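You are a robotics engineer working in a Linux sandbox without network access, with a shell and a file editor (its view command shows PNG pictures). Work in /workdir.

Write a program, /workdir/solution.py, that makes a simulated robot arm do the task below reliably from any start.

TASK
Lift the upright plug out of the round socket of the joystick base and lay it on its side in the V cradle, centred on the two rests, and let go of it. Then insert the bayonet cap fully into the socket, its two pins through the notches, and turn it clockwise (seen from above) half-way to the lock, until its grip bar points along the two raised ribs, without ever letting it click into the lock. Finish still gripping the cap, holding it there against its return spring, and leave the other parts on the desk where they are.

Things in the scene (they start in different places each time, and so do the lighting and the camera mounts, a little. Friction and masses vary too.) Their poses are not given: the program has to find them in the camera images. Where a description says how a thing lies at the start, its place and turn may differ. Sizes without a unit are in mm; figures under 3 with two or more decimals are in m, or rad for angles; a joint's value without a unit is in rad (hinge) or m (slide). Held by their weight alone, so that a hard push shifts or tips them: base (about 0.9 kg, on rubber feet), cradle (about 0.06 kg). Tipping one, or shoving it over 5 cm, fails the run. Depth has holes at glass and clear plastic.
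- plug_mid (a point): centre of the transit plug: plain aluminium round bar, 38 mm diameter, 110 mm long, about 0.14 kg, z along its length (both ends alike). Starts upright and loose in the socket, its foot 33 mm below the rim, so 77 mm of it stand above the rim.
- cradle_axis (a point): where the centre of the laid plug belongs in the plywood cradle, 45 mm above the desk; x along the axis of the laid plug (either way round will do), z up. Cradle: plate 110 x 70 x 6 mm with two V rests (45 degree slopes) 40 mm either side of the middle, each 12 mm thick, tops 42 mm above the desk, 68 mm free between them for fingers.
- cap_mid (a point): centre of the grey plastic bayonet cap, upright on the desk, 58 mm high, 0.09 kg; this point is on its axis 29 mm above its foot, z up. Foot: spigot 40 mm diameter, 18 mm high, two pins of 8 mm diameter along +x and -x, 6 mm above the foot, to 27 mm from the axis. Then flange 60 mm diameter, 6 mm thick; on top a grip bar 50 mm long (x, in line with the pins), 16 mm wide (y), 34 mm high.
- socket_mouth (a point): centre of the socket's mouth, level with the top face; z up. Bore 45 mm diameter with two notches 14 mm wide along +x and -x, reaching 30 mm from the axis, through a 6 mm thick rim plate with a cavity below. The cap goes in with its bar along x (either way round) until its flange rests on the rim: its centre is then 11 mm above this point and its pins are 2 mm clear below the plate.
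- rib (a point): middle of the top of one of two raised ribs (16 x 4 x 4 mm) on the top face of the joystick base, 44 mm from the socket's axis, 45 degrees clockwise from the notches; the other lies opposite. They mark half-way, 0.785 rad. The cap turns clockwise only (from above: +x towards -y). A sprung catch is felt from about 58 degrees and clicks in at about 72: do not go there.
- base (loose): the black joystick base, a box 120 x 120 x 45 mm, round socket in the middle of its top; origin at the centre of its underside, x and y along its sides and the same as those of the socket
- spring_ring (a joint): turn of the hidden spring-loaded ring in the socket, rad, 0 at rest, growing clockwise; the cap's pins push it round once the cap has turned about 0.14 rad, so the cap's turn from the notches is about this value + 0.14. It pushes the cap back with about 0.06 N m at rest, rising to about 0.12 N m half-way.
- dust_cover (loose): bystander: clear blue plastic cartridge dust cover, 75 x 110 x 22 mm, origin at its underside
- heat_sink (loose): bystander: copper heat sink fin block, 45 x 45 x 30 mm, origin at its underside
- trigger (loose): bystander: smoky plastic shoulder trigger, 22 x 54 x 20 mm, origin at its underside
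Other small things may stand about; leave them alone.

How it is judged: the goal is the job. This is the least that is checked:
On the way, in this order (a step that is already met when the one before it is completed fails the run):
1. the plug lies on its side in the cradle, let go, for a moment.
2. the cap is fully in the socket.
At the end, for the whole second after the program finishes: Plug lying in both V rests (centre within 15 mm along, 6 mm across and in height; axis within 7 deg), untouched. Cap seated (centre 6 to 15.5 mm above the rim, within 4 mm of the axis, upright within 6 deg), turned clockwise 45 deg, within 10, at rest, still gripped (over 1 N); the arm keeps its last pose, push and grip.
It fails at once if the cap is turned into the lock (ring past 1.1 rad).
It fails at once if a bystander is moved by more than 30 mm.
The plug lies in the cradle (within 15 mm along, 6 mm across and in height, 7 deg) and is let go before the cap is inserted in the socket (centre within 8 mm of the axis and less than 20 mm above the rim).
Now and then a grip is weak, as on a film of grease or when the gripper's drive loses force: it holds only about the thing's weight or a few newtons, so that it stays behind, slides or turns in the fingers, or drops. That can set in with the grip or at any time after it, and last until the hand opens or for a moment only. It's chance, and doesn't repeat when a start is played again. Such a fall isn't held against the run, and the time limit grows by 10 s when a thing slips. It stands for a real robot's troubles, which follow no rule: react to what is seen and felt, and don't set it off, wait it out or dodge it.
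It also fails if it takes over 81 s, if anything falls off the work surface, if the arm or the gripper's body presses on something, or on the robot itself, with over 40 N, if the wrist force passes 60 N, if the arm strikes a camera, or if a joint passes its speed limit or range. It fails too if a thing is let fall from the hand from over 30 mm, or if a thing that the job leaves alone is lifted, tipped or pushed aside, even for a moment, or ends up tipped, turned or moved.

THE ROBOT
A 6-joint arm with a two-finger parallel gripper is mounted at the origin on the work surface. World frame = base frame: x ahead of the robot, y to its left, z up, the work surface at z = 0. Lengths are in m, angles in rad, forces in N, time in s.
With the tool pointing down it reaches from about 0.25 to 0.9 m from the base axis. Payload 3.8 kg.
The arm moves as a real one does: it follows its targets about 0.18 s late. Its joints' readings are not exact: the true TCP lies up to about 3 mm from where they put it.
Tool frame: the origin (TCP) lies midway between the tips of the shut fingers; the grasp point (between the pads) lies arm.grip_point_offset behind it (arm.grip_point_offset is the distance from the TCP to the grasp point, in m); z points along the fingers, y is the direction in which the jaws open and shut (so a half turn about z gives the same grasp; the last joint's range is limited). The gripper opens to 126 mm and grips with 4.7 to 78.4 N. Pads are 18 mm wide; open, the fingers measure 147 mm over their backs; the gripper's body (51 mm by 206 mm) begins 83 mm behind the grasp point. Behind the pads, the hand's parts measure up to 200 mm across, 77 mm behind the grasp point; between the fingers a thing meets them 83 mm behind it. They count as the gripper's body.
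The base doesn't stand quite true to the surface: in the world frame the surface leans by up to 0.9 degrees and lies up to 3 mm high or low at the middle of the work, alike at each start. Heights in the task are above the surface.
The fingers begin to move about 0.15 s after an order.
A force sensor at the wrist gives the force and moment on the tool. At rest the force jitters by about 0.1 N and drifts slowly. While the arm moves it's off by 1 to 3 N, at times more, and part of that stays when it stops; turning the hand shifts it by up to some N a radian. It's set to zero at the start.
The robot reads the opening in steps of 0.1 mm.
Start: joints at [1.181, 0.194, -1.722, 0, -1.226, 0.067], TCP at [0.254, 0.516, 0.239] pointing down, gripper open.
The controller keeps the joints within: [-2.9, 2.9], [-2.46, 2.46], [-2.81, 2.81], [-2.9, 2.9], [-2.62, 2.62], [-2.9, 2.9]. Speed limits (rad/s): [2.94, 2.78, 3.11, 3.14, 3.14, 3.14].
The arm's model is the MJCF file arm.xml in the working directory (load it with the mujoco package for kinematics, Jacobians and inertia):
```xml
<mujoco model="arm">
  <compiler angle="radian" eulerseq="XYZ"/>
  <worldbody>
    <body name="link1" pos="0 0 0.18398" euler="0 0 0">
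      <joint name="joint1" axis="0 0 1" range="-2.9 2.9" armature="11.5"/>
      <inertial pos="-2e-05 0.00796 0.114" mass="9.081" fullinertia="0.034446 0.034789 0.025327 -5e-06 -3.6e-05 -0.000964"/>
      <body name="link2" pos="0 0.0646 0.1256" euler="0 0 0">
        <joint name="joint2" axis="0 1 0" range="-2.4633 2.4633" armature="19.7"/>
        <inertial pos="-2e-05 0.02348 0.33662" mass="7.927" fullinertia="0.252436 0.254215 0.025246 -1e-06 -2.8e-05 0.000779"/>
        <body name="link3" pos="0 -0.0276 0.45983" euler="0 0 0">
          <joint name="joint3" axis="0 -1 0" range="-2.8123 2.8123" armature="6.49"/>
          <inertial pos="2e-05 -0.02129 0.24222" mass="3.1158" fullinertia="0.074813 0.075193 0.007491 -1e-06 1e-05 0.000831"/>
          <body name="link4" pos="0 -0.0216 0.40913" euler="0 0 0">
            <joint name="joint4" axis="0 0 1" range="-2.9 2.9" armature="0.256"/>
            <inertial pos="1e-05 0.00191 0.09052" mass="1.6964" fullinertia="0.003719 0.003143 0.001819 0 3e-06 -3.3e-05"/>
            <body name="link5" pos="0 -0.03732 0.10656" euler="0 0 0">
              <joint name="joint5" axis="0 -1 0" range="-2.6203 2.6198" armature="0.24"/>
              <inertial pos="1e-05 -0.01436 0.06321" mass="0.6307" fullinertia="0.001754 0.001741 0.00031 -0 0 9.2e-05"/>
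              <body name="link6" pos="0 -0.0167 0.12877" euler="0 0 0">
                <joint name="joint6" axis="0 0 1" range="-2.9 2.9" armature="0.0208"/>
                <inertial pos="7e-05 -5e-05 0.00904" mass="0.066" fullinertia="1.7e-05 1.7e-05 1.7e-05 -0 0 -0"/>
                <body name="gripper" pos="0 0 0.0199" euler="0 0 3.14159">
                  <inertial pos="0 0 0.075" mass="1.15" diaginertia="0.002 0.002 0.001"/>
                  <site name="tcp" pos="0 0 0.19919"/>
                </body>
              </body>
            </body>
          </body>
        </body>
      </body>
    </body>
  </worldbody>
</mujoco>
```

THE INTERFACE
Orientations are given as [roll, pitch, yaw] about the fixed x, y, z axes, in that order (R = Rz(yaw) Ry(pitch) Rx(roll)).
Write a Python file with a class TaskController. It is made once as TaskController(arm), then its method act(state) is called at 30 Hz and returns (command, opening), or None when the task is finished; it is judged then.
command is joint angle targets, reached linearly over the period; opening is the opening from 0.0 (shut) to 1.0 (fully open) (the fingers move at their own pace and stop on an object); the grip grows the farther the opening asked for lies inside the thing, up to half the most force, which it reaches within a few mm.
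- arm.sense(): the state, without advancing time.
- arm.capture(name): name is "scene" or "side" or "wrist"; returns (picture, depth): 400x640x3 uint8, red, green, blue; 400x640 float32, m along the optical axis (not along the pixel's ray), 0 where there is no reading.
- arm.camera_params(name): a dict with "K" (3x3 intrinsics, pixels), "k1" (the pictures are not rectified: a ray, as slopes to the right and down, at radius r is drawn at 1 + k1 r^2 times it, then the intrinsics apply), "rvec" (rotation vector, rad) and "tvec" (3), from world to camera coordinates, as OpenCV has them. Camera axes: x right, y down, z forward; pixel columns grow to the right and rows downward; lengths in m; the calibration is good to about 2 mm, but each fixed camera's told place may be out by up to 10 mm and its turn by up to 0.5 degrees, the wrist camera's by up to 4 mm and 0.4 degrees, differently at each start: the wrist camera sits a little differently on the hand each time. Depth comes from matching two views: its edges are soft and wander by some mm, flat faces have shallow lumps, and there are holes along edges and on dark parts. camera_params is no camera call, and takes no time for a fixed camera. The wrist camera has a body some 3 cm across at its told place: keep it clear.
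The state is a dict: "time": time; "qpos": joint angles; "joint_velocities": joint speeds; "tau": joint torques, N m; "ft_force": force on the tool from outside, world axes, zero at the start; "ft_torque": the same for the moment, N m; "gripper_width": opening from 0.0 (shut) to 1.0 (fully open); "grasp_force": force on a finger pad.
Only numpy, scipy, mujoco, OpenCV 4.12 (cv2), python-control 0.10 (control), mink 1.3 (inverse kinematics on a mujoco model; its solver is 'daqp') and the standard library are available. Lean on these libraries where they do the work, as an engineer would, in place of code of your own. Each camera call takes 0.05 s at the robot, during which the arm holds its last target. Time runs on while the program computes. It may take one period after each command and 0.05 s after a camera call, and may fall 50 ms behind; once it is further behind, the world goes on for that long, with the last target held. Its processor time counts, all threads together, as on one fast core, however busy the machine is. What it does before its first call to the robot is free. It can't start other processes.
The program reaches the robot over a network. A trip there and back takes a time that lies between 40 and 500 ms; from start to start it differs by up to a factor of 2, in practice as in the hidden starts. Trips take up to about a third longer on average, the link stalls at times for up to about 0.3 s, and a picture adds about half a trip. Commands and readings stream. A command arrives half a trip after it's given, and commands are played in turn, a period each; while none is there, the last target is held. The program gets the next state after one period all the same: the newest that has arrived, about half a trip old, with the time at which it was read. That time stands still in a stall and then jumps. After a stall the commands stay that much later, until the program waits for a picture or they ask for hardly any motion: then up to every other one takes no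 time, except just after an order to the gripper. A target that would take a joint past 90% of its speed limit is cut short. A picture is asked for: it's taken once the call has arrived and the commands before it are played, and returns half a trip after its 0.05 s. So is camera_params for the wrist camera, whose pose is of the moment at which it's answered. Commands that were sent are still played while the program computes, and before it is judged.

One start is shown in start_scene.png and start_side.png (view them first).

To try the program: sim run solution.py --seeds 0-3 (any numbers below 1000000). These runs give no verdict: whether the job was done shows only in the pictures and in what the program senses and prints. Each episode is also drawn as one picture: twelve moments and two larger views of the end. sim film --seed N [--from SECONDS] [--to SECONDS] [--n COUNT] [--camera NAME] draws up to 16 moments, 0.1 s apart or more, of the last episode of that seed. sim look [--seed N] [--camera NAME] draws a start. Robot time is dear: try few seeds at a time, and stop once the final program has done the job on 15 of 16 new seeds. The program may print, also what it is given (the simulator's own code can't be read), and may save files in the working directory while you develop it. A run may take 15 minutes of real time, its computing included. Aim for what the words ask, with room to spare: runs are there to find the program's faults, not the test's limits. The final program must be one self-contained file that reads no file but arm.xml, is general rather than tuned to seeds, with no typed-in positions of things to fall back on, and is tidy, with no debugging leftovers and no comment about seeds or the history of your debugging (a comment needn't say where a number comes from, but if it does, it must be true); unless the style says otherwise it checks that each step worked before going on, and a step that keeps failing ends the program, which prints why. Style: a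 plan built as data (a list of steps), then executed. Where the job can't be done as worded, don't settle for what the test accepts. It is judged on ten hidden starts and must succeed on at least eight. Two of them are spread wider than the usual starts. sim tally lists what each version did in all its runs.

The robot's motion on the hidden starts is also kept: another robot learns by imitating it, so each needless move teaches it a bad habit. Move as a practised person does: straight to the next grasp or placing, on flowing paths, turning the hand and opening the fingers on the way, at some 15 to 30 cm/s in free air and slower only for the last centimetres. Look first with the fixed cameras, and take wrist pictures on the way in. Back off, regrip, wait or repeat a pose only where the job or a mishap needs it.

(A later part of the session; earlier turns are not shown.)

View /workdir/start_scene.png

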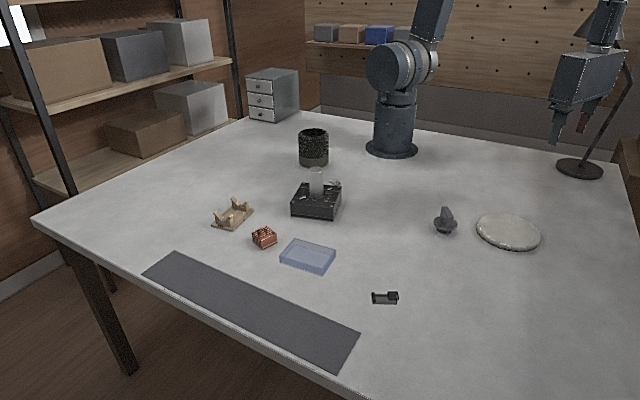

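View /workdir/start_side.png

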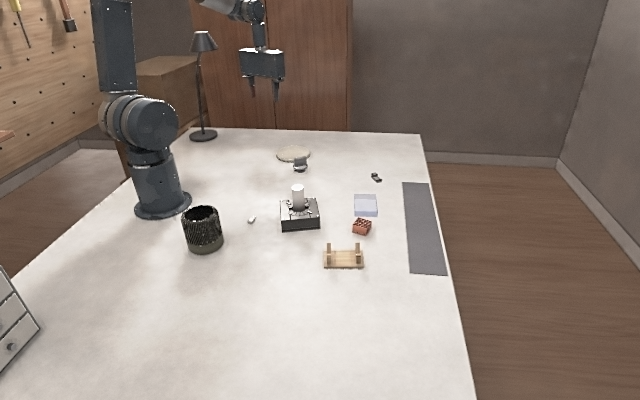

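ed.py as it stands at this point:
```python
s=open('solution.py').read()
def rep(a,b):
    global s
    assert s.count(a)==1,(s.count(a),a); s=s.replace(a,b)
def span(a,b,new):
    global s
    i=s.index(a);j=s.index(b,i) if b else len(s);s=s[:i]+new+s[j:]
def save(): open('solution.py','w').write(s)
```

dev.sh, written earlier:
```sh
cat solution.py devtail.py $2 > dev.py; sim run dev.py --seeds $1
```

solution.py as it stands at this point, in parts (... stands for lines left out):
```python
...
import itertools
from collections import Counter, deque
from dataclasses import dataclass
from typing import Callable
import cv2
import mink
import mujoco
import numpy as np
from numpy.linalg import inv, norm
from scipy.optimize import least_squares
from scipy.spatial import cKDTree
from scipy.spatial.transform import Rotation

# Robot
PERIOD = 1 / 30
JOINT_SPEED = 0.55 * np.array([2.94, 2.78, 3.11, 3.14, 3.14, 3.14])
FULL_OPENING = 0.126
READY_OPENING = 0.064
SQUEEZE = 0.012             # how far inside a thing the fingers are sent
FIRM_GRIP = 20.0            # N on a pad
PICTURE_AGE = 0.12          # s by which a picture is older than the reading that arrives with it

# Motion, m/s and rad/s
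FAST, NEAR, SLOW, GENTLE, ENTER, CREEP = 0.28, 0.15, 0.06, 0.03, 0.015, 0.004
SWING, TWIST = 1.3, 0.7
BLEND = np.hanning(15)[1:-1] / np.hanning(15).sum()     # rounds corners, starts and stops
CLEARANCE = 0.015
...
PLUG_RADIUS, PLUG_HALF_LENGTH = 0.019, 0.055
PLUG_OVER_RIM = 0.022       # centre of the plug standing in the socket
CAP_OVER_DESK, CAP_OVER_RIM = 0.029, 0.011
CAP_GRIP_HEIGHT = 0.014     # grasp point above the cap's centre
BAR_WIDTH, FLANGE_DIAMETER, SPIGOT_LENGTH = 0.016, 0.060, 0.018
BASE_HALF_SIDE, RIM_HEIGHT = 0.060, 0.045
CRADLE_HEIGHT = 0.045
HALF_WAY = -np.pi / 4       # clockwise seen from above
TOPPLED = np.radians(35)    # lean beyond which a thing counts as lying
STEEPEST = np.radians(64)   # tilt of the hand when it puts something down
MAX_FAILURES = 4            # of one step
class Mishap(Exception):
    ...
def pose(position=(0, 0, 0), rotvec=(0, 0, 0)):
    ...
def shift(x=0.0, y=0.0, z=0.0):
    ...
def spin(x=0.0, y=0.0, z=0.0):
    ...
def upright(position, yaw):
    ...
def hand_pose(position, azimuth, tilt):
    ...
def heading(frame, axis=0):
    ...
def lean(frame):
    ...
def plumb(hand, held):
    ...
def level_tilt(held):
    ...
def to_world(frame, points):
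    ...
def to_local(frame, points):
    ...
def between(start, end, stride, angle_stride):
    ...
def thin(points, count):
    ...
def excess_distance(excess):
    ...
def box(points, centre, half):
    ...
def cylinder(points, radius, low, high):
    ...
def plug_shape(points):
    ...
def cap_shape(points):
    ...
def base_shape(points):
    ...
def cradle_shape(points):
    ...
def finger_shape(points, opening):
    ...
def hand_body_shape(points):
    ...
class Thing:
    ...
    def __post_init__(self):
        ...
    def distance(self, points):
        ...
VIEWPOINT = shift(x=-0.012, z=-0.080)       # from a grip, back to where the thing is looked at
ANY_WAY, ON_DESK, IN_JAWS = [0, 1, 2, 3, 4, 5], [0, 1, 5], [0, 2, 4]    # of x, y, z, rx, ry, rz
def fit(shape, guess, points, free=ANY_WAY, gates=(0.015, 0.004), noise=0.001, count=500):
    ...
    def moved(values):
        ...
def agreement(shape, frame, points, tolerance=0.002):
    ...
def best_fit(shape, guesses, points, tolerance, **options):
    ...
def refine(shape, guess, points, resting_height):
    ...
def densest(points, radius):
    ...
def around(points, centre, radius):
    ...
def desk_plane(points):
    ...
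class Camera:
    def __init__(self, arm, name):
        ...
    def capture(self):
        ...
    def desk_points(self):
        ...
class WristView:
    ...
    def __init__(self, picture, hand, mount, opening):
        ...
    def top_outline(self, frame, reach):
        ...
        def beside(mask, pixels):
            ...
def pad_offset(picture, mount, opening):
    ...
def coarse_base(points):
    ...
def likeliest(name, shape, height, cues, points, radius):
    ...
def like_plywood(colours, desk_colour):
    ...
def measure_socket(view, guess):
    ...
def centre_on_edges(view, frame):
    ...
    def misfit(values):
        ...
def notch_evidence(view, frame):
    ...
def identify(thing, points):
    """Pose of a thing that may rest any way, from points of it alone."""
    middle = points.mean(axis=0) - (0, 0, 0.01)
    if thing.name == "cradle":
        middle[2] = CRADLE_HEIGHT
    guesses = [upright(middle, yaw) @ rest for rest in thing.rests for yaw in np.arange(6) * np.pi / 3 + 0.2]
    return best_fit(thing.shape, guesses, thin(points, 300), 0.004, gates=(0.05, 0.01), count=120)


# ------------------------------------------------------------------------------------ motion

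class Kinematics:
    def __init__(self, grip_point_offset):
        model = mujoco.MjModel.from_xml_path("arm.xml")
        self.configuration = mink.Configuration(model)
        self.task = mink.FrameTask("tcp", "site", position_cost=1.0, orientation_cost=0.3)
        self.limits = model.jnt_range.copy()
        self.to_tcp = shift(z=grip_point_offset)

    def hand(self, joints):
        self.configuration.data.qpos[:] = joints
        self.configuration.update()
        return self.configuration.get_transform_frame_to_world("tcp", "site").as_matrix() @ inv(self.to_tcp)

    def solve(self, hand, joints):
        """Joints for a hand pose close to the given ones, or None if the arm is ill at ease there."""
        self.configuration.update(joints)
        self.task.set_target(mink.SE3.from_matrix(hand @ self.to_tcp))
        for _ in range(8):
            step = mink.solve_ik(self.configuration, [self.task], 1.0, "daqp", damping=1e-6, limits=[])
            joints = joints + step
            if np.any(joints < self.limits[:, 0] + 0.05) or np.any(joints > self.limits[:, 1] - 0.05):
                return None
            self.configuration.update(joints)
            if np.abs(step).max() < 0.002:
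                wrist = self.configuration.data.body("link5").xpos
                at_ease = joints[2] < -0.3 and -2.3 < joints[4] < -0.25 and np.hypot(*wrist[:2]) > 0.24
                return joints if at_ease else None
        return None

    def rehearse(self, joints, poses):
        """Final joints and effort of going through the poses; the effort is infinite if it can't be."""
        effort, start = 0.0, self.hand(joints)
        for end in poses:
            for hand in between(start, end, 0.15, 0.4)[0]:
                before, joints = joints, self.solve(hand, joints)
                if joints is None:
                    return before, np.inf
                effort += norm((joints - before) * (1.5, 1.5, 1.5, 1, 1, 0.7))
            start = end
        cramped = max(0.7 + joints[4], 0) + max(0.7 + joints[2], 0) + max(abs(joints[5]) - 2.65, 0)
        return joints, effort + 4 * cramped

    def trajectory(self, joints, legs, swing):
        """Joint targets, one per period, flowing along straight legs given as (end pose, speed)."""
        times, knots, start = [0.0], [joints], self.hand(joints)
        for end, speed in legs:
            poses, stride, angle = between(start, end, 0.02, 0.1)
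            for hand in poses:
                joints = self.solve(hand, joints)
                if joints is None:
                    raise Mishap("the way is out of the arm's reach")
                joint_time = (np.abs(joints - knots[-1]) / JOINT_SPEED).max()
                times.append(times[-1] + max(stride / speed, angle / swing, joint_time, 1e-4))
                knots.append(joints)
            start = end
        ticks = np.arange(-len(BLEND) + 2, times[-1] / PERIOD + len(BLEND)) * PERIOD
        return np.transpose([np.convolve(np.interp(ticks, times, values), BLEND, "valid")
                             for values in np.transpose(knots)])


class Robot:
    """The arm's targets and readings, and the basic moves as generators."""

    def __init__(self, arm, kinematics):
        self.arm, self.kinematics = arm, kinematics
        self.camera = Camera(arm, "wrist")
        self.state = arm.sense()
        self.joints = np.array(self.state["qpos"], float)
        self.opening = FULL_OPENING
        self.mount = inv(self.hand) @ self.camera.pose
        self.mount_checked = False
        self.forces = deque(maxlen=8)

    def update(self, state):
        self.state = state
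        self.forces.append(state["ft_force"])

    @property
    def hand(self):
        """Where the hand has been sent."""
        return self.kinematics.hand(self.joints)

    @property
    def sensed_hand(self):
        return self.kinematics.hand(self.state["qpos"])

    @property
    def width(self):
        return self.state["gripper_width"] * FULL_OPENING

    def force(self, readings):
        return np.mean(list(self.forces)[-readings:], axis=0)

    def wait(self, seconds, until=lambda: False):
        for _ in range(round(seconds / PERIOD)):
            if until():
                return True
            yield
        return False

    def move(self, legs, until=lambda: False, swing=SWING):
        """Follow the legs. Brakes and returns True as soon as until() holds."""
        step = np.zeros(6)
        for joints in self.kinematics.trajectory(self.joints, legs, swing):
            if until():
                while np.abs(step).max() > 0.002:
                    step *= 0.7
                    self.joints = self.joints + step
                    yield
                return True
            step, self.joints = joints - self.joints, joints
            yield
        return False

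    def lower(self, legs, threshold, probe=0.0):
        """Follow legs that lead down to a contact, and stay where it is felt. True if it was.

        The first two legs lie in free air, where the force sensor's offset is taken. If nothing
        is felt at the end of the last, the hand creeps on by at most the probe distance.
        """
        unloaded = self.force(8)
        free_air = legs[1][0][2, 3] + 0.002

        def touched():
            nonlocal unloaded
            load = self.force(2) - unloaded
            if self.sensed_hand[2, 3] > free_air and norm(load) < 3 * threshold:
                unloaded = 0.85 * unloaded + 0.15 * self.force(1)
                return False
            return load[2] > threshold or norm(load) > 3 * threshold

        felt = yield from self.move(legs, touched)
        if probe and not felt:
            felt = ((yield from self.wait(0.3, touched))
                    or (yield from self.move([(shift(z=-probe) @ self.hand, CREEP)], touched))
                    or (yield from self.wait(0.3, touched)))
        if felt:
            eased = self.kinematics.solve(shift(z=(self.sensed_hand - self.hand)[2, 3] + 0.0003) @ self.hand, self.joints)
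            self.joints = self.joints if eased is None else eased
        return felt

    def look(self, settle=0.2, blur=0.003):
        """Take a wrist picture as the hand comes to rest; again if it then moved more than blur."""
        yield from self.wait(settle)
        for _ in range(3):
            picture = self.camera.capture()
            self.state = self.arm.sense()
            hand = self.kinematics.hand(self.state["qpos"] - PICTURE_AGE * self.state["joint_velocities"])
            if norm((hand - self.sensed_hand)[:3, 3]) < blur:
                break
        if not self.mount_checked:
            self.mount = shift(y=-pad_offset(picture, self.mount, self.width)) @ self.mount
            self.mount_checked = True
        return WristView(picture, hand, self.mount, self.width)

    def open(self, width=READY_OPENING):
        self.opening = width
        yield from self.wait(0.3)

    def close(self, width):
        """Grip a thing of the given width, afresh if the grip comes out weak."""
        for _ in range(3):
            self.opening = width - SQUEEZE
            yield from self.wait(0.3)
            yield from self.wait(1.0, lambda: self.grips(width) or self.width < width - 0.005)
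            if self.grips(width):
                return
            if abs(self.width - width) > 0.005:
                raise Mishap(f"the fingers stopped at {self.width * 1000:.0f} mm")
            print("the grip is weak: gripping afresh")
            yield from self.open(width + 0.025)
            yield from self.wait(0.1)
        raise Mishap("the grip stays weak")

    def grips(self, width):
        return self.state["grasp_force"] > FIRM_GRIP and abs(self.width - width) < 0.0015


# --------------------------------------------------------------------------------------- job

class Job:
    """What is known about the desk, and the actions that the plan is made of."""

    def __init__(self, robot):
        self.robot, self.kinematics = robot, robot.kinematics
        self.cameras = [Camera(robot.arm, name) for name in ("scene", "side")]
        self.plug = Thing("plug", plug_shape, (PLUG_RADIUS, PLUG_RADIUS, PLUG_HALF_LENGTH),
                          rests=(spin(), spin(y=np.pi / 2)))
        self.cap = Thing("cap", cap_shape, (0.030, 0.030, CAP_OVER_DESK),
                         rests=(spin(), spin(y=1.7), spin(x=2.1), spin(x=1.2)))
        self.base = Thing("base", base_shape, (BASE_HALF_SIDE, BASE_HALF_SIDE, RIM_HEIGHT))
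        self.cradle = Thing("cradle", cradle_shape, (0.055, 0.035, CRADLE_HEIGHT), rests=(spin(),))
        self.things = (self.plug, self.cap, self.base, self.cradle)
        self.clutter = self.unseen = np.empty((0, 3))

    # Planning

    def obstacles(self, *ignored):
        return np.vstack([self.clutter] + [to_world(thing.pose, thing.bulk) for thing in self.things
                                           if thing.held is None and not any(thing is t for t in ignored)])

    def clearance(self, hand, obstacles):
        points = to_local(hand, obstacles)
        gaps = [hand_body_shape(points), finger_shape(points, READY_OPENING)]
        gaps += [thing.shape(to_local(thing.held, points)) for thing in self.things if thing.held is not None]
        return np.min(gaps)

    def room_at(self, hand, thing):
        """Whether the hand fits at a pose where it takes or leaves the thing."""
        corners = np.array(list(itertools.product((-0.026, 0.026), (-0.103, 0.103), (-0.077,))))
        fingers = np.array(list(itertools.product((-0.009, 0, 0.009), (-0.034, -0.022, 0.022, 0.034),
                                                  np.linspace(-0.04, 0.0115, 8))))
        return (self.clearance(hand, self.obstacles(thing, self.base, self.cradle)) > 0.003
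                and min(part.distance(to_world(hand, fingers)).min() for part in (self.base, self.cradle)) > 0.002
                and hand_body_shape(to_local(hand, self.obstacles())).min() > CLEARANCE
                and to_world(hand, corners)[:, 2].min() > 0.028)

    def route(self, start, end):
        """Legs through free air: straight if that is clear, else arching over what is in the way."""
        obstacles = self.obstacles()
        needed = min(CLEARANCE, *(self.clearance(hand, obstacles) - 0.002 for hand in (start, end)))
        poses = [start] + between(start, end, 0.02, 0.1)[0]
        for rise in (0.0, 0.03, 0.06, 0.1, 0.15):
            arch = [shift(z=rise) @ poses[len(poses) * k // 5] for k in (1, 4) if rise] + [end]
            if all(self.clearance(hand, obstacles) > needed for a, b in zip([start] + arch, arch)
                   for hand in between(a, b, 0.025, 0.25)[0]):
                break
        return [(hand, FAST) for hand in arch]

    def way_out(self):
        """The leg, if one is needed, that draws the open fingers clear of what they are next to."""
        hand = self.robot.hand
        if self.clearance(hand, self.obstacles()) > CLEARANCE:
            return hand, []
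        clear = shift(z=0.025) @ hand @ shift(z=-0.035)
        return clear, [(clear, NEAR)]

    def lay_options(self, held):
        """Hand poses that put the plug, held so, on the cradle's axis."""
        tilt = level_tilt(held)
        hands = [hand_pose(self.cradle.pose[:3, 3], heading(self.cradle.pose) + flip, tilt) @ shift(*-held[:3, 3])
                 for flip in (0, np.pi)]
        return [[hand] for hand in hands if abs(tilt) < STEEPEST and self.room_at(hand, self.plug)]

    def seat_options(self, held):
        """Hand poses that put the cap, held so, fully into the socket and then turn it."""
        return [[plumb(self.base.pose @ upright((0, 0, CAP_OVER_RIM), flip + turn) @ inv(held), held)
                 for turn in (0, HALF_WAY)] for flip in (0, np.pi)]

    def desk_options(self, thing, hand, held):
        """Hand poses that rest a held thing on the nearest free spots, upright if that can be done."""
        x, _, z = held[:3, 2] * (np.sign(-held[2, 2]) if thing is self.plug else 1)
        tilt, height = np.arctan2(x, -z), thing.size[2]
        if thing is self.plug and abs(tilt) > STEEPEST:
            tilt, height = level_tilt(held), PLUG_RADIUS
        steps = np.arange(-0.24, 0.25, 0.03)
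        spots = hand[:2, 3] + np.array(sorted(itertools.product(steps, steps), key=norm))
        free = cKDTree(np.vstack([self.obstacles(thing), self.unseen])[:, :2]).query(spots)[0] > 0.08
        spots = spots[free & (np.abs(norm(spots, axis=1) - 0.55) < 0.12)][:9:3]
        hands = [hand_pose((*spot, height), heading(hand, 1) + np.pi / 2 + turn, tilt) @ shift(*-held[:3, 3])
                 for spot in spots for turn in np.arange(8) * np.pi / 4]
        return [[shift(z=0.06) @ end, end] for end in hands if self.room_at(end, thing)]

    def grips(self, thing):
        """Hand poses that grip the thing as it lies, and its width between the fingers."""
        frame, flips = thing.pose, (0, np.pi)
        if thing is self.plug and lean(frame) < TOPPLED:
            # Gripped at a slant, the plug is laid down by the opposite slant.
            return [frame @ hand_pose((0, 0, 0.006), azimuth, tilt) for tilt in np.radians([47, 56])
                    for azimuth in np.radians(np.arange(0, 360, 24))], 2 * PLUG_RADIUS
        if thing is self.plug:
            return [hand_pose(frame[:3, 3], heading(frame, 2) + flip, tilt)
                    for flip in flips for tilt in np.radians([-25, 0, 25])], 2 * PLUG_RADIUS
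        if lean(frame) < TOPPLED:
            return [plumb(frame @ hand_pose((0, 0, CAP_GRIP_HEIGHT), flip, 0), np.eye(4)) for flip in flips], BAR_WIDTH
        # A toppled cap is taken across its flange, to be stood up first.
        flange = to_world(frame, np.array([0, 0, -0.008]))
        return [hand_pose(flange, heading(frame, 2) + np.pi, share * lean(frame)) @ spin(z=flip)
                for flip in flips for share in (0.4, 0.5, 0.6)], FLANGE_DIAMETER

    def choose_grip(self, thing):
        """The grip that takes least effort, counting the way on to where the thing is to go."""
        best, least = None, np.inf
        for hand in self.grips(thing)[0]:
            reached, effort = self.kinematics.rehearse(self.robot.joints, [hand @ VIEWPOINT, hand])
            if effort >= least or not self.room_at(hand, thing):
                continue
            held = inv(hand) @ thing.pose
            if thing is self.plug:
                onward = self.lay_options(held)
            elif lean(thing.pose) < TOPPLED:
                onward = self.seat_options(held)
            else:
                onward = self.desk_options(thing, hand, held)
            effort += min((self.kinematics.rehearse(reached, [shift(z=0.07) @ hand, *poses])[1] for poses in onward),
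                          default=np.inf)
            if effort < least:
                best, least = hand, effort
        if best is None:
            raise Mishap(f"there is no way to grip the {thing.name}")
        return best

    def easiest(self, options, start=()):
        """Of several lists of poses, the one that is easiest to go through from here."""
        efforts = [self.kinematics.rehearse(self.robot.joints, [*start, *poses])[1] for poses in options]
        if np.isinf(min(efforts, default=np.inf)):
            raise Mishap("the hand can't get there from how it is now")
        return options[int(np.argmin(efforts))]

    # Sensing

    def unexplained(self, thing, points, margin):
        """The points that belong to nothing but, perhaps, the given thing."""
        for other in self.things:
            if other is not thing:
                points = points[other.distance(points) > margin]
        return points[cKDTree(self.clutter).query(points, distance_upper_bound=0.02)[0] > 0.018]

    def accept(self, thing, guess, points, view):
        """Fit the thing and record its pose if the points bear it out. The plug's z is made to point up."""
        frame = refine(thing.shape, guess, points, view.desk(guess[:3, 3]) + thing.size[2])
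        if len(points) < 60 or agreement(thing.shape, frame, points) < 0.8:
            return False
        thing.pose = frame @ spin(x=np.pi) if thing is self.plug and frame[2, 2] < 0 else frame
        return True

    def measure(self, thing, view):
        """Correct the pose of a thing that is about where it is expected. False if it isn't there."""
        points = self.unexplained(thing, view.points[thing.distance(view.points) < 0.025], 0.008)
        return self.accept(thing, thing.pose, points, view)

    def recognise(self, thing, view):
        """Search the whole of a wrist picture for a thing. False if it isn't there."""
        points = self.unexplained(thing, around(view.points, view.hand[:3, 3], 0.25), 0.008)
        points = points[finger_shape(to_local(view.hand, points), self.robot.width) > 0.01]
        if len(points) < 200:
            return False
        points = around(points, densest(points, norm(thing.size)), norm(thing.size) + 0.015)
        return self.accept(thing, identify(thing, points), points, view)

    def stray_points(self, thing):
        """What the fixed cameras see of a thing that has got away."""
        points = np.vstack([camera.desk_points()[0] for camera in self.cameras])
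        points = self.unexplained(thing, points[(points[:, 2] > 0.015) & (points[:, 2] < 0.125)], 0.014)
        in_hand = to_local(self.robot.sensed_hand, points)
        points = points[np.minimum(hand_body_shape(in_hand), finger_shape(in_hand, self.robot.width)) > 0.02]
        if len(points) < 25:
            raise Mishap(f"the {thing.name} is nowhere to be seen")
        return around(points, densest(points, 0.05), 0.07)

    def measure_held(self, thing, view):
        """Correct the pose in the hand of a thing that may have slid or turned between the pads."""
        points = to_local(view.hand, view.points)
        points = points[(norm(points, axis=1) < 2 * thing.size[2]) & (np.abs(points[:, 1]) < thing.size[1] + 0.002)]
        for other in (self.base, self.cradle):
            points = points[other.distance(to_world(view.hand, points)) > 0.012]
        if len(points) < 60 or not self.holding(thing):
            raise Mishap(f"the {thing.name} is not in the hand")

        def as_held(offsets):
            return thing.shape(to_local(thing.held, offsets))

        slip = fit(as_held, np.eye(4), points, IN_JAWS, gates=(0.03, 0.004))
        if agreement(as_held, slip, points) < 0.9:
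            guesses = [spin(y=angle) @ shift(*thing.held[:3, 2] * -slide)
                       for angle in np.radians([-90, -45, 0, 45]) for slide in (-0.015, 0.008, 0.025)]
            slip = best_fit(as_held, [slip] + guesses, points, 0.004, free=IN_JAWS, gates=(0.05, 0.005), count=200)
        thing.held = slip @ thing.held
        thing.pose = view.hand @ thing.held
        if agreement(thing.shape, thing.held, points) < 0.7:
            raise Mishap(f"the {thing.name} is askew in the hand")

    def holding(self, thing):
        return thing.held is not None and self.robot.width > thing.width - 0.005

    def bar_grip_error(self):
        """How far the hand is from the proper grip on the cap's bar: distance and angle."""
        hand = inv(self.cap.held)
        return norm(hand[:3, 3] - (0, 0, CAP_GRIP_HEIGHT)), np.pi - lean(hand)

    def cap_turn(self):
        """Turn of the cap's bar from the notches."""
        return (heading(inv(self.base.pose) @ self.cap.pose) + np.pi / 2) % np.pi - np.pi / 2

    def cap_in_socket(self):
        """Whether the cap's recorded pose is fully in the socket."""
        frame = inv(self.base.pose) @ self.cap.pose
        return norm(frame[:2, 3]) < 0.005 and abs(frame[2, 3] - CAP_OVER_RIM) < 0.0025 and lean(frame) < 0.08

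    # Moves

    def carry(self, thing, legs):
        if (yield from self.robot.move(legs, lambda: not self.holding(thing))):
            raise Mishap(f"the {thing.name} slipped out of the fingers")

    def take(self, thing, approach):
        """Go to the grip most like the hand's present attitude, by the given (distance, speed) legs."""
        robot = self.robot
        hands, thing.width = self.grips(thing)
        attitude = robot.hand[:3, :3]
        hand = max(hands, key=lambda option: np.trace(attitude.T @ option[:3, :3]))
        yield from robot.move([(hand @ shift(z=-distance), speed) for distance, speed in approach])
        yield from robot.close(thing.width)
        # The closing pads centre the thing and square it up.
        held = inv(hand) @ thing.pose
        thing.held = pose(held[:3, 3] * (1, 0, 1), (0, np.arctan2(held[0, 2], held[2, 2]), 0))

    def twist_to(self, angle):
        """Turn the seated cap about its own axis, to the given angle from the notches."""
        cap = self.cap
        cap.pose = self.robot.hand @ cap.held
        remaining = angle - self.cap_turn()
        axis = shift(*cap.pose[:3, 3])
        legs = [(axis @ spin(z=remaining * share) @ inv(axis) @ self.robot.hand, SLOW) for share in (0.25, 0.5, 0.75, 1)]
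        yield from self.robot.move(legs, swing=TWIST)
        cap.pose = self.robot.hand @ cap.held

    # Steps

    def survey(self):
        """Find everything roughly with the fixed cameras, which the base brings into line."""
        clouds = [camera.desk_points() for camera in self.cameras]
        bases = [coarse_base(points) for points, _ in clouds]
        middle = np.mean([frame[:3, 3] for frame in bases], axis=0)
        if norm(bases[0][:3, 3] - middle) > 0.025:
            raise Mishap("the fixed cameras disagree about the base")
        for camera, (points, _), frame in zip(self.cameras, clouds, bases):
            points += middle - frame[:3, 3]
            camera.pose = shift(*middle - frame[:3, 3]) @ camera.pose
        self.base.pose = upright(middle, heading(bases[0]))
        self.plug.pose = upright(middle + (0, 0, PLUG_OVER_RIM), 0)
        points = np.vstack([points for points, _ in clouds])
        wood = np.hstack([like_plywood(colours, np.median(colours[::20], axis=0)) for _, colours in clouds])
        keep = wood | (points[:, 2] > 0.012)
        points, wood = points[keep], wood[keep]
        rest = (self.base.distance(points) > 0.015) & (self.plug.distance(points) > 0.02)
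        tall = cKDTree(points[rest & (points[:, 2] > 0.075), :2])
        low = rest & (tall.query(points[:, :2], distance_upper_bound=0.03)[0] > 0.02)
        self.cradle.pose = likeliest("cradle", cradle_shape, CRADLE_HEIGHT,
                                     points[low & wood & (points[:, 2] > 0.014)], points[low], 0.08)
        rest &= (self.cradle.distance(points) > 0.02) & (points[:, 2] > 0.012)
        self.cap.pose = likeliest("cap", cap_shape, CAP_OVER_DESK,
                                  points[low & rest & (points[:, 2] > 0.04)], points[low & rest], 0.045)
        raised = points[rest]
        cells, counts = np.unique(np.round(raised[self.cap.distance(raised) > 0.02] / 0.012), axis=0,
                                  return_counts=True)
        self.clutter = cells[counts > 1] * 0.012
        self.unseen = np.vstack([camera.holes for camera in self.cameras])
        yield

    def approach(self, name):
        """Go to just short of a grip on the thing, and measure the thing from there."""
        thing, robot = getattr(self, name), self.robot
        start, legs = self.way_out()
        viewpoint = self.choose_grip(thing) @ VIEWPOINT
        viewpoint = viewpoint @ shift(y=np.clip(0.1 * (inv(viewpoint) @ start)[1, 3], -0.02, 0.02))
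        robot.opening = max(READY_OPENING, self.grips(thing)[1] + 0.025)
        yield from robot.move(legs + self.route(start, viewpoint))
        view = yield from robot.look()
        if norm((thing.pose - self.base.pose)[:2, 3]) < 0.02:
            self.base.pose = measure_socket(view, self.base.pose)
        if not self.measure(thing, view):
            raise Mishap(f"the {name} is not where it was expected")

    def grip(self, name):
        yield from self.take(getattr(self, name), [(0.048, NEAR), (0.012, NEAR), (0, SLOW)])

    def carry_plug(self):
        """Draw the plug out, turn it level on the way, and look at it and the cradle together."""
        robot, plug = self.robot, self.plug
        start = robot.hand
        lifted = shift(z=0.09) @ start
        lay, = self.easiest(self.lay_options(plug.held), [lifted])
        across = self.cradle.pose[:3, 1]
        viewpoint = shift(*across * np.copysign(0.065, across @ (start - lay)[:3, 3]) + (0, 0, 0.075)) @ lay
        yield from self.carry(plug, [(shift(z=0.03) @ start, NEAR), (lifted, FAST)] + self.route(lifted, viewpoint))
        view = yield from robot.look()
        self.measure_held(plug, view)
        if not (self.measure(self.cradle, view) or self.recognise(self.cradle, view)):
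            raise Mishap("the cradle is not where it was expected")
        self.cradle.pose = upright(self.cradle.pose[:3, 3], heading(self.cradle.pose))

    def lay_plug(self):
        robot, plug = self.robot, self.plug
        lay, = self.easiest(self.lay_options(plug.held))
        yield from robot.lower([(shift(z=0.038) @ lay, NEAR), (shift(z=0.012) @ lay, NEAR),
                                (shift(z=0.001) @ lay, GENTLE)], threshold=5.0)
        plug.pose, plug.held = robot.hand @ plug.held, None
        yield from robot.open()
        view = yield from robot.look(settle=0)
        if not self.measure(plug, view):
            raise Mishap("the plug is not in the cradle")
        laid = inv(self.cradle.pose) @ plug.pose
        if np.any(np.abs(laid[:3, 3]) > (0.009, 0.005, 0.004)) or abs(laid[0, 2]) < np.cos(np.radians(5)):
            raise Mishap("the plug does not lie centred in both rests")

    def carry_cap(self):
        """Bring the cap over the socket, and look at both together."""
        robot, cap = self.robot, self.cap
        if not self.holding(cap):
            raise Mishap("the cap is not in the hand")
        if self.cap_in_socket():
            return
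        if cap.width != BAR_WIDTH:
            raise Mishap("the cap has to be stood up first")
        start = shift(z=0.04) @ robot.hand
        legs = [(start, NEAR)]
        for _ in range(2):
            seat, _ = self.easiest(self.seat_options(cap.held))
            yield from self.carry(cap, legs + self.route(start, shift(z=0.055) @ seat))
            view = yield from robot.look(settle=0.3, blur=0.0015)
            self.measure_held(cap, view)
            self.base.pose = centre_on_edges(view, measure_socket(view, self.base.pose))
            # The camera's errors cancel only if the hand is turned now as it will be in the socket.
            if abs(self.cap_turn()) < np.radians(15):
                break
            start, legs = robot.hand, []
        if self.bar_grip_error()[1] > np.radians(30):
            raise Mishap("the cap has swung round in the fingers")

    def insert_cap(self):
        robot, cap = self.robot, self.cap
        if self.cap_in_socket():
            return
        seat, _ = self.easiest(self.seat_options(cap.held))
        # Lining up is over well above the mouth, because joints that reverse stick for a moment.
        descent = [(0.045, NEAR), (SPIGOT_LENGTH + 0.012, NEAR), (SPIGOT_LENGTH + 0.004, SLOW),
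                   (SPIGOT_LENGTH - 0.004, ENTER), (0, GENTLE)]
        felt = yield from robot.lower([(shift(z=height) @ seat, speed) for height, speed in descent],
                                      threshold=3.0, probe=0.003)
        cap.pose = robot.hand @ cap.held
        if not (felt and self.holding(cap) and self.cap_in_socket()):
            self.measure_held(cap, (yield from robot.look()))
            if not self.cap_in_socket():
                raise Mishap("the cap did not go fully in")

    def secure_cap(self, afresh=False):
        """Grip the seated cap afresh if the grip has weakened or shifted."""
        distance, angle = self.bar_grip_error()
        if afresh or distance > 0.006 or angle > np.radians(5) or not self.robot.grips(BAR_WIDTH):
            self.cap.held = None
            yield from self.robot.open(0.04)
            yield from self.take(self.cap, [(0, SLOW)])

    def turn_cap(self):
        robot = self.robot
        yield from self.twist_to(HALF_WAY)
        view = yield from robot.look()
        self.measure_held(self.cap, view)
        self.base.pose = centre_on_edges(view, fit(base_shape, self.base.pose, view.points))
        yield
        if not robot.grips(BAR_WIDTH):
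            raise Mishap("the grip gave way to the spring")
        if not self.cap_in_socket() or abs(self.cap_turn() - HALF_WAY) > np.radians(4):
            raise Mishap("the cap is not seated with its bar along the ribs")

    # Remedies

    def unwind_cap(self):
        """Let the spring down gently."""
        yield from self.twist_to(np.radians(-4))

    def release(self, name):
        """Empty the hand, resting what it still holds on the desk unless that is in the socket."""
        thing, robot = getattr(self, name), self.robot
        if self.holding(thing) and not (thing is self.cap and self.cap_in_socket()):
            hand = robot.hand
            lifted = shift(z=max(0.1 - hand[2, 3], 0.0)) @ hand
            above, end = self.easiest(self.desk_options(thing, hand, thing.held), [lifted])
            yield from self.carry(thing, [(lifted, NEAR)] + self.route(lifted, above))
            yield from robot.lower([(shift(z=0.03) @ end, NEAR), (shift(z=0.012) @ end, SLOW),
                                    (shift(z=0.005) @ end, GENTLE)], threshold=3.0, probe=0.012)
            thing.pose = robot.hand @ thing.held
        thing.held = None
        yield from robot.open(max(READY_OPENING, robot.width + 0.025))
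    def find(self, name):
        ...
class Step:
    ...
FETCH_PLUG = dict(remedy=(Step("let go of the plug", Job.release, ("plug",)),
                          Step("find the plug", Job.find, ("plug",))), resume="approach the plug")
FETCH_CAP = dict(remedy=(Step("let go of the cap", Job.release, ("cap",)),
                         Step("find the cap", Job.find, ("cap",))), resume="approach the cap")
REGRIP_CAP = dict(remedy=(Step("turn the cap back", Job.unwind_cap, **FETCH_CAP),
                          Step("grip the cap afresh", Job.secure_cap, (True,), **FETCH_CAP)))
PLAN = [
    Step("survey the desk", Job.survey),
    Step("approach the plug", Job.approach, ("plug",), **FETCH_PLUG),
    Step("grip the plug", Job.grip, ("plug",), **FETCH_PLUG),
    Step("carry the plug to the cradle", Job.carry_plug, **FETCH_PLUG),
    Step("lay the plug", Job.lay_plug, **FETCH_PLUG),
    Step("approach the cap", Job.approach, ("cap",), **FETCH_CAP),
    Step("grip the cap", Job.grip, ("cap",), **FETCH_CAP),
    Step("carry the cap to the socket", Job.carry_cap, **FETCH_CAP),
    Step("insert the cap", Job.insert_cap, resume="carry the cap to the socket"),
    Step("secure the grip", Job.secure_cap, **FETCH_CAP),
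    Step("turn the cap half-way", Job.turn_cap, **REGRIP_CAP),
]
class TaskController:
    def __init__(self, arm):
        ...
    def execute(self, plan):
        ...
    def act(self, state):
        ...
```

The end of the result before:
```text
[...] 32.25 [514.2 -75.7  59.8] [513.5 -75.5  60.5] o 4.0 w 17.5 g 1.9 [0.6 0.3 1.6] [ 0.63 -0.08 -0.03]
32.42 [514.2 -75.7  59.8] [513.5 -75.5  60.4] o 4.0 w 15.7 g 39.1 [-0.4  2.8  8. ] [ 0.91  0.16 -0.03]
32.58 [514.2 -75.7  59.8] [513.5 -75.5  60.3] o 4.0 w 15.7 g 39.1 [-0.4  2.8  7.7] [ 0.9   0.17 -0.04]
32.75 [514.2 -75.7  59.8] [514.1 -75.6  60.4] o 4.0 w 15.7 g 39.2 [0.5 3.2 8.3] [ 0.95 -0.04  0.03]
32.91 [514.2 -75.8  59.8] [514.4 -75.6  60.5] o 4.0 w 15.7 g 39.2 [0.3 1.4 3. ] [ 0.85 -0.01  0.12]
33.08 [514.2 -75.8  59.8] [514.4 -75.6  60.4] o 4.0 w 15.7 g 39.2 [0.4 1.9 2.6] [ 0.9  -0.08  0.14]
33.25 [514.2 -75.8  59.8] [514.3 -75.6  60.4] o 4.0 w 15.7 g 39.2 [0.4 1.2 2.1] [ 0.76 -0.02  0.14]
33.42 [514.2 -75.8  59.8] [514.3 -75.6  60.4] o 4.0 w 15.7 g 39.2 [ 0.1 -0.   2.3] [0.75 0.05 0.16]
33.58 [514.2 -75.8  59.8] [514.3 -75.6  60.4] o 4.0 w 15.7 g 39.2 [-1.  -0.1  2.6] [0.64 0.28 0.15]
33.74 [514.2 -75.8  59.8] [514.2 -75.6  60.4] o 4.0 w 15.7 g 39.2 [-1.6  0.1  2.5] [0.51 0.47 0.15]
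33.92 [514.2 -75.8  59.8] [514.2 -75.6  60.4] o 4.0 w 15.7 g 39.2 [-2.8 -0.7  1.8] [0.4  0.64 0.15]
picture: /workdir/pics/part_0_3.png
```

```bash
cd /workdir; python - <<'E'
from ed import *
rep("FIRM_GRIP = 20.0 ","FIRM_GRIP = 28.0 ")
rep("        free_air = legs[1][0][2, 3] + 0.002\n","        free_air = legs[1][0][2, 3] + 0.002 if legs else np.inf\n")
rep("        felt = yield from self.move(legs, touched)\n","        felt = legs and (yield from self.move(legs, touched))\n")
span("    def secure_cap(","    # Remedies",'''    def secure_cap(self, afresh=False):
        """Grip the seated cap afresh if the grip has weakened or shifted, and press it home again."""
        robot, cap = self.robot, self.cap
        distance, angle = self.bar_grip_error()
        shifted = distance > 0.006 or angle > np.radians(5)
        if robot.grips(BAR_WIDTH) and not (afresh or shifted):
            return
        yield from robot.open(0.04)
        if shifted:
            yield from self.take(cap, [(0, SLOW)], settle=0.3)
        else:
            yield from robot.close(BAR_WIDTH)
        yield from robot.lower([], threshold=2.0, probe=0.003)

    def turn_cap(self):
        """Turn the cap to the ribs, and on a little if the base is seen to have turned with it."""
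        for _ in range(2):
            yield from self.twist_to(HALF_WAY)
            view = yield from self.robot.look()
            self.measure_held(self.cap, view)
            self.base.pose = centre_on_edges(view, fit(base_shape, self.base.pose, view.points))
            yield
            error = abs(self.cap_turn() - HALF_WAY)
            if not self.robot.grips(BAR_WIDTH):
                raise Mishap("the grip gave way to the spring")
            if not self.cap_in_socket():
                raise Mishap("the cap has risen from its seat")
            if error < np.radians(4):
                return
            if error > np.radians(15):
                break
        raise Mishap("the bar does not point along the ribs")

''')
rep("def take(self, thing, approach):","def take(self, thing, approach, settle=0.0):")
rep("        yield from robot.close(thing.width)\n","        yield from robot.wait(settle)\n        yield from robot.close(thing.width)\n")
save()
E
mk(){ cat > $1 <<E

_n=dict(k=0,done=0)
_orig=Job.$2
def _wrap(j,*a,**kw):
    _n['on']=True
    return _orig(j,*a,**kw)
import dataclasses as _dc
PLAN=[_dc.replace(p,action=_wrap) if p.action is _orig else p for p in PLAN]
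def _fault(s,st,r):
    if _n.get('on'):
        _n['k']+=1
        if $3<=_n['k']<$3+$4: return r[0],$5/126
    return r
E
}
mk f_stay.py carry_plug 1 25 48; mk f_pdrop.py carry_plug 50 8 50; mk f_cdrop.py carry_cap 28 8 35; mk f_turn.py turn_cap 25 30 45; mk f_pivot.py carry_plug 60 4 38.3; mk f_cins.py insert_cap 3 8 30
for x in "10 f_stay.py" "11 f_pdrop.py" "12 f_cdrop.py" "13 f_turn.py"; do sh dev.sh $x | grep -v "socket d\|edges d\|drawn\|printed"; done
```

```text
seed 10: ran (30.66 s, 0.81 s of it while the program computed)
  peaks (forces smoothed over 0.04 s; joint_speed as a share of its limit): {'wrist_N': 17.1, 'joint_speed': 0.55}
      0.7 s  done: survey the desk
         seen True plug [ 0.483 -0.116  0.063] d [  1.8 -11.6  -4.1] r[-0.4  0.2  0. ] 
      3.8 s  done: approach the plug
      5.5 s  done: grip the plug
      7.2 s  could not carry the plug to the cradle: the plug slipped out of the fingers
      7.5 s  done: let go of the plug
         recognise True [ 481.9 -114.1   64.6] r[ -0.7   0.7 138.2] lean 1
      8.0 s  done: find the plug
         seen True plug [ 0.485 -0.116  0.063] d [-3.4 -0.5 -1.3] r[ 0.1 -0.3 -0. ] 
     10.2 s  done: approach the plug
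     11.8 s  done: grip the plug
         held plug d [-1.   0.  -1.4] r[ 0.  -0.2  0. ]
         seen True cradle [ 0.555 -0.257  0.046] d [ -5.9 -10.7   1.2] r[ 0.1  0.3 -1.7] 
     15.1 s  done: carry the plug to the cradle
         seen True plug [ 0.556 -0.257  0.046] d [-1.4  0.1  0.4] r[-179.8   -0.    -0.1] in cradle [ 0.4 -0.1 -0.4]
     17.2 s  done: lay the plug
         seen True cap [0.507 0.261 0.024] d [ 1.4  7.3 -4.8] r[-0.1  0.   9.3] 
     20.3 s  done: approach the cap
     22.1 s  done: grip the cap
         held cap d [ 0.5  0.  -0.5] r[ 0. -0.  0.]
     24.7 s  done: carry the cap to the socket
     27.2 s  done: insert the cap
     27.2 s  done: secure the grip
         held cap d [ 0.1  0.  -0. ] r[0.  0.1 0. ]
     29.2 s  done: turn the cap half-way
    the job is done
    end turn -44.5 [ 0.  -0.5 11.2] r[  0.4  -0.2 135.5] Fz 14.4 log 24208
1 run
seed 11: ran (28.42 s, 0.64 s of it while the program computed)
  peaks (forces smoothed over 0.04 s; joint_speed as a share of its limit): {'wrist_N': 18.59, 'joint_speed': 0.55}
      0.6 s  done: survey the desk
         seen True plug [ 0.58  -0.065  0.061] d [ 2.4  9.4 -5.7] r[-0.1  0.4 -0. ] 
      3.7 s  done: approach the plug
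      5.3 s  done: grip the plug
      7.8 s  could not carry the plug to the cradle: the plug slipped out of the fingers
      8.1 s  done: let go of the plug
         recognise True [ 467.4 -197.9   20.3] r[78.6 51.7 51.2] lean 90
         seen True plug [ 0.467 -0.198  0.02 ] d [-0.3 -0.  -0.2] r[ 0.  0. -0.] in cradle [ 24.1  61.7 -24.7]
      9.1 s  done: find the plug
         seen True plug [ 0.467 -0.197  0.017] d [ 0.7 -2.9 -0.7] r[-0.3 -0.  -0. ] in cradle [ 23.6  62.6 -27.6]
     10.6 s  done: approach the plug
     12.1 s  done: grip the plug
         held plug d [-2.1  0.   4.4] r[0.  3.2 0. ]
         seen True cradle [ 0.436 -0.244  0.045] d [-1.2 12.5 -0.5] r[-0.6 -0.2 -8.6] 
     13.6 s  done: carry the plug to the cradle
         seen True plug [ 0.436 -0.243  0.044] d [-1.1 -1.2  0.3] r[0.1 0.2 0. ] in cradle [ 0.3  1.2 -0.1]
     15.5 s  done: lay the plug
         seen True cap [0.57  0.302 0.023] d [ 0.2 -3.5 -6.3] r[-0.4  0.1 -4.1] 
     18.7 s  done: approach the cap
     20.5 s  done: grip the cap
         held cap d [0.6 0.  0.2] r[ 0.  -0.6  0. ]
     23.2 s  done: carry the cap to the socket
     25.1 s  done: insert the cap
     25.1 s  done: secure the grip
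         held cap d [0.1 0.  0.1] r[0.  0.4 0. ]
     27.0 s  done: turn the cap half-way
    the job is done
    end turn -44.0 [ 0.3 -0.5 11.7] r[  0.5  -1.  136. ] Fz 7.9 log 25242
1 run
seed 12: ran (26.42 s, 2.48 s of it while the program computed)
  peaks (forces smoothed over 0.04 s; joint_speed as a share of its limit): {'wrist_N': 6.47, 'joint_speed': 0.55}
      0.7 s  done: survey the desk
         seen True plug [ 0.561 -0.069  0.069] d [10.3 -0.   1.8] r[-0.2 -0.7  0. ] 
      3.9 s  done: approach the plug
      5.6 s  done: grip the plug
         held plug d [ 0.2  0.  -0.4] r[ 0.  -0.1  0. ]
         seen True cradle [ 0.471 -0.331  0.049] d [9.7 3.3 3.9] r[-0.1 -0.2 -4.3] 
      8.5 s  done: carry the plug to the cradle
         seen True plug [ 0.471 -0.331  0.048] d [-1.9 -0.1  0.5] r[-0.3  0.3 -0. ] in cradle [ 0.5  0.1 -0.9]
     10.5 s  done: lay the plug
         seen True cap [0.383 0.281 0.031] d [-8.1 -4.3  1.7] r[-0.1  0.3  3.5] 
     14.1 s  done: approach the cap
     15.8 s  done: grip the cap
     17.7 s  could not carry the cap to the socket: the cap slipped out of the fingers
     18.0 s  done: let go of the cap
         recognise False [383.4 280.8  30.7] r[ -0.4  -0.  154.9] lean 0
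         recognise True [435.7  63.2  24.3] r[121.8  -6.1  -2.2] lean 122
         seen True cap [0.436 0.063 0.025] d [ 0.2  0.  -0.4] r[ 0.1  0.1 -0.3] 
     21.2 s  done: find the cap
     21.2 s  could not approach the cap: there is no way to grip the cap
     21.6 s  done: let go of the cap
         recognise True [435.4  63.3  24.5] r[121.7  -6.3  -2.3] lean 122
     22.1 s  done: find the cap
     22.1 s  could not approach the cap: there is no way to grip the cap
     22.9 s  done: let go of the cap
         recognise True [435.5  63.2  24.5] r[121.8  -5.3  -2.8] lean 122
     23.3 s  done: find the cap
     23.3 s  could not approach the cap: there is no way to grip the cap
     24.1 s  done: let go of the cap
         recognise True [435.1  63.5  24.6] r[122.2  -5.8  -1.6] lean 122
     24.5 s  done: find the cap
     24.5 s  could not approach the cap: there is no way to grip the cap
    giving up: failed 4 times to approach the cap
    end turn 10.0 [-157.9   95.5  -21.9] r[122.4  10.    7.1] Fz -0.2 log 26759
1 run
seed 13: ran (32.47 s, 1.06 s of it while the program computed)
  peaks (forces smoothed over 0.04 s; joint_speed as a share of its limit): {'wrist_N': 13.17, 'joint_speed': 0.44}
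      0.8 s  done: survey the desk
         seen True plug [ 0.615 -0.004  0.066] d [ 5.3  3.7 -0.7] r[-0.8 -0.3 -0. ] 
      4.0 s  done: approach the plug
      5.6 s  done: grip the plug
         held plug d [-0.7  0.  -0.3] r[ 0.  -0.3  0. ]
         seen True cradle [0.518 0.252 0.044] d [-3.2 -6.4 -0.5] r[-0.3 -0.1  2.4] 
      8.5 s  done: carry the plug to the cradle
         seen True plug [0.518 0.25  0.043] d [-2.4  1.6  0.9] r[0.2 0.3 0. ] in cradle [-0.9  1.6 -1.4]
     10.6 s  done: lay the plug
         seen True cap [ 0.644 -0.213  0.032] d [6.6 0.3 2.7] r[-1.  -0.3  0.9] 
     13.6 s  done: approach the cap
     15.3 s  done: grip the cap
         held cap d [ 0.6  0.  -0.2] r[ 0.  -0.2  0. ]
     17.3 s  done: carry the cap to the socket
     19.9 s  done: insert the cap
     19.9 s  done: secure the grip
     22.0 s  could not turn the cap half-way: the cap is askew in the hand
     23.6 s  done: turn the cap back
     23.9 s  could not grip the cap afresh: the way is out of the arm's reach
     24.2 s  done: let go of the cap
         recognise True [612.4  -6.6  57.5] r[  0.2   0.2 174. ] lean 0
         seen True cap [ 0.613 -0.008  0.057] d [-0.2  1.  -0.1] r[ 0.   0.3 -5.9] 
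     25.7 s  done: find the cap
         seen True cap [ 0.612 -0.008  0.057] d [0.  0.3 0. ] r[0.9 0.5 1. ] 
     27.3 s  done: approach the cap
     29.0 s  done: grip the cap
     29.0 s  done: carry the cap to the socket
     29.0 s  done: insert the cap
     29.0 s  done: secure the grip
         held cap d [ 0.4  0.  -0.3] r[ 0.  -0.3  0. ]
     31.0 s  done: turn the cap half-way
    the job is done
    end turn -43.9 [-2.2 -0.5 11.2] r[ -0.   -0.7 136.1] Fz 11.0 log 27967
1 run
```

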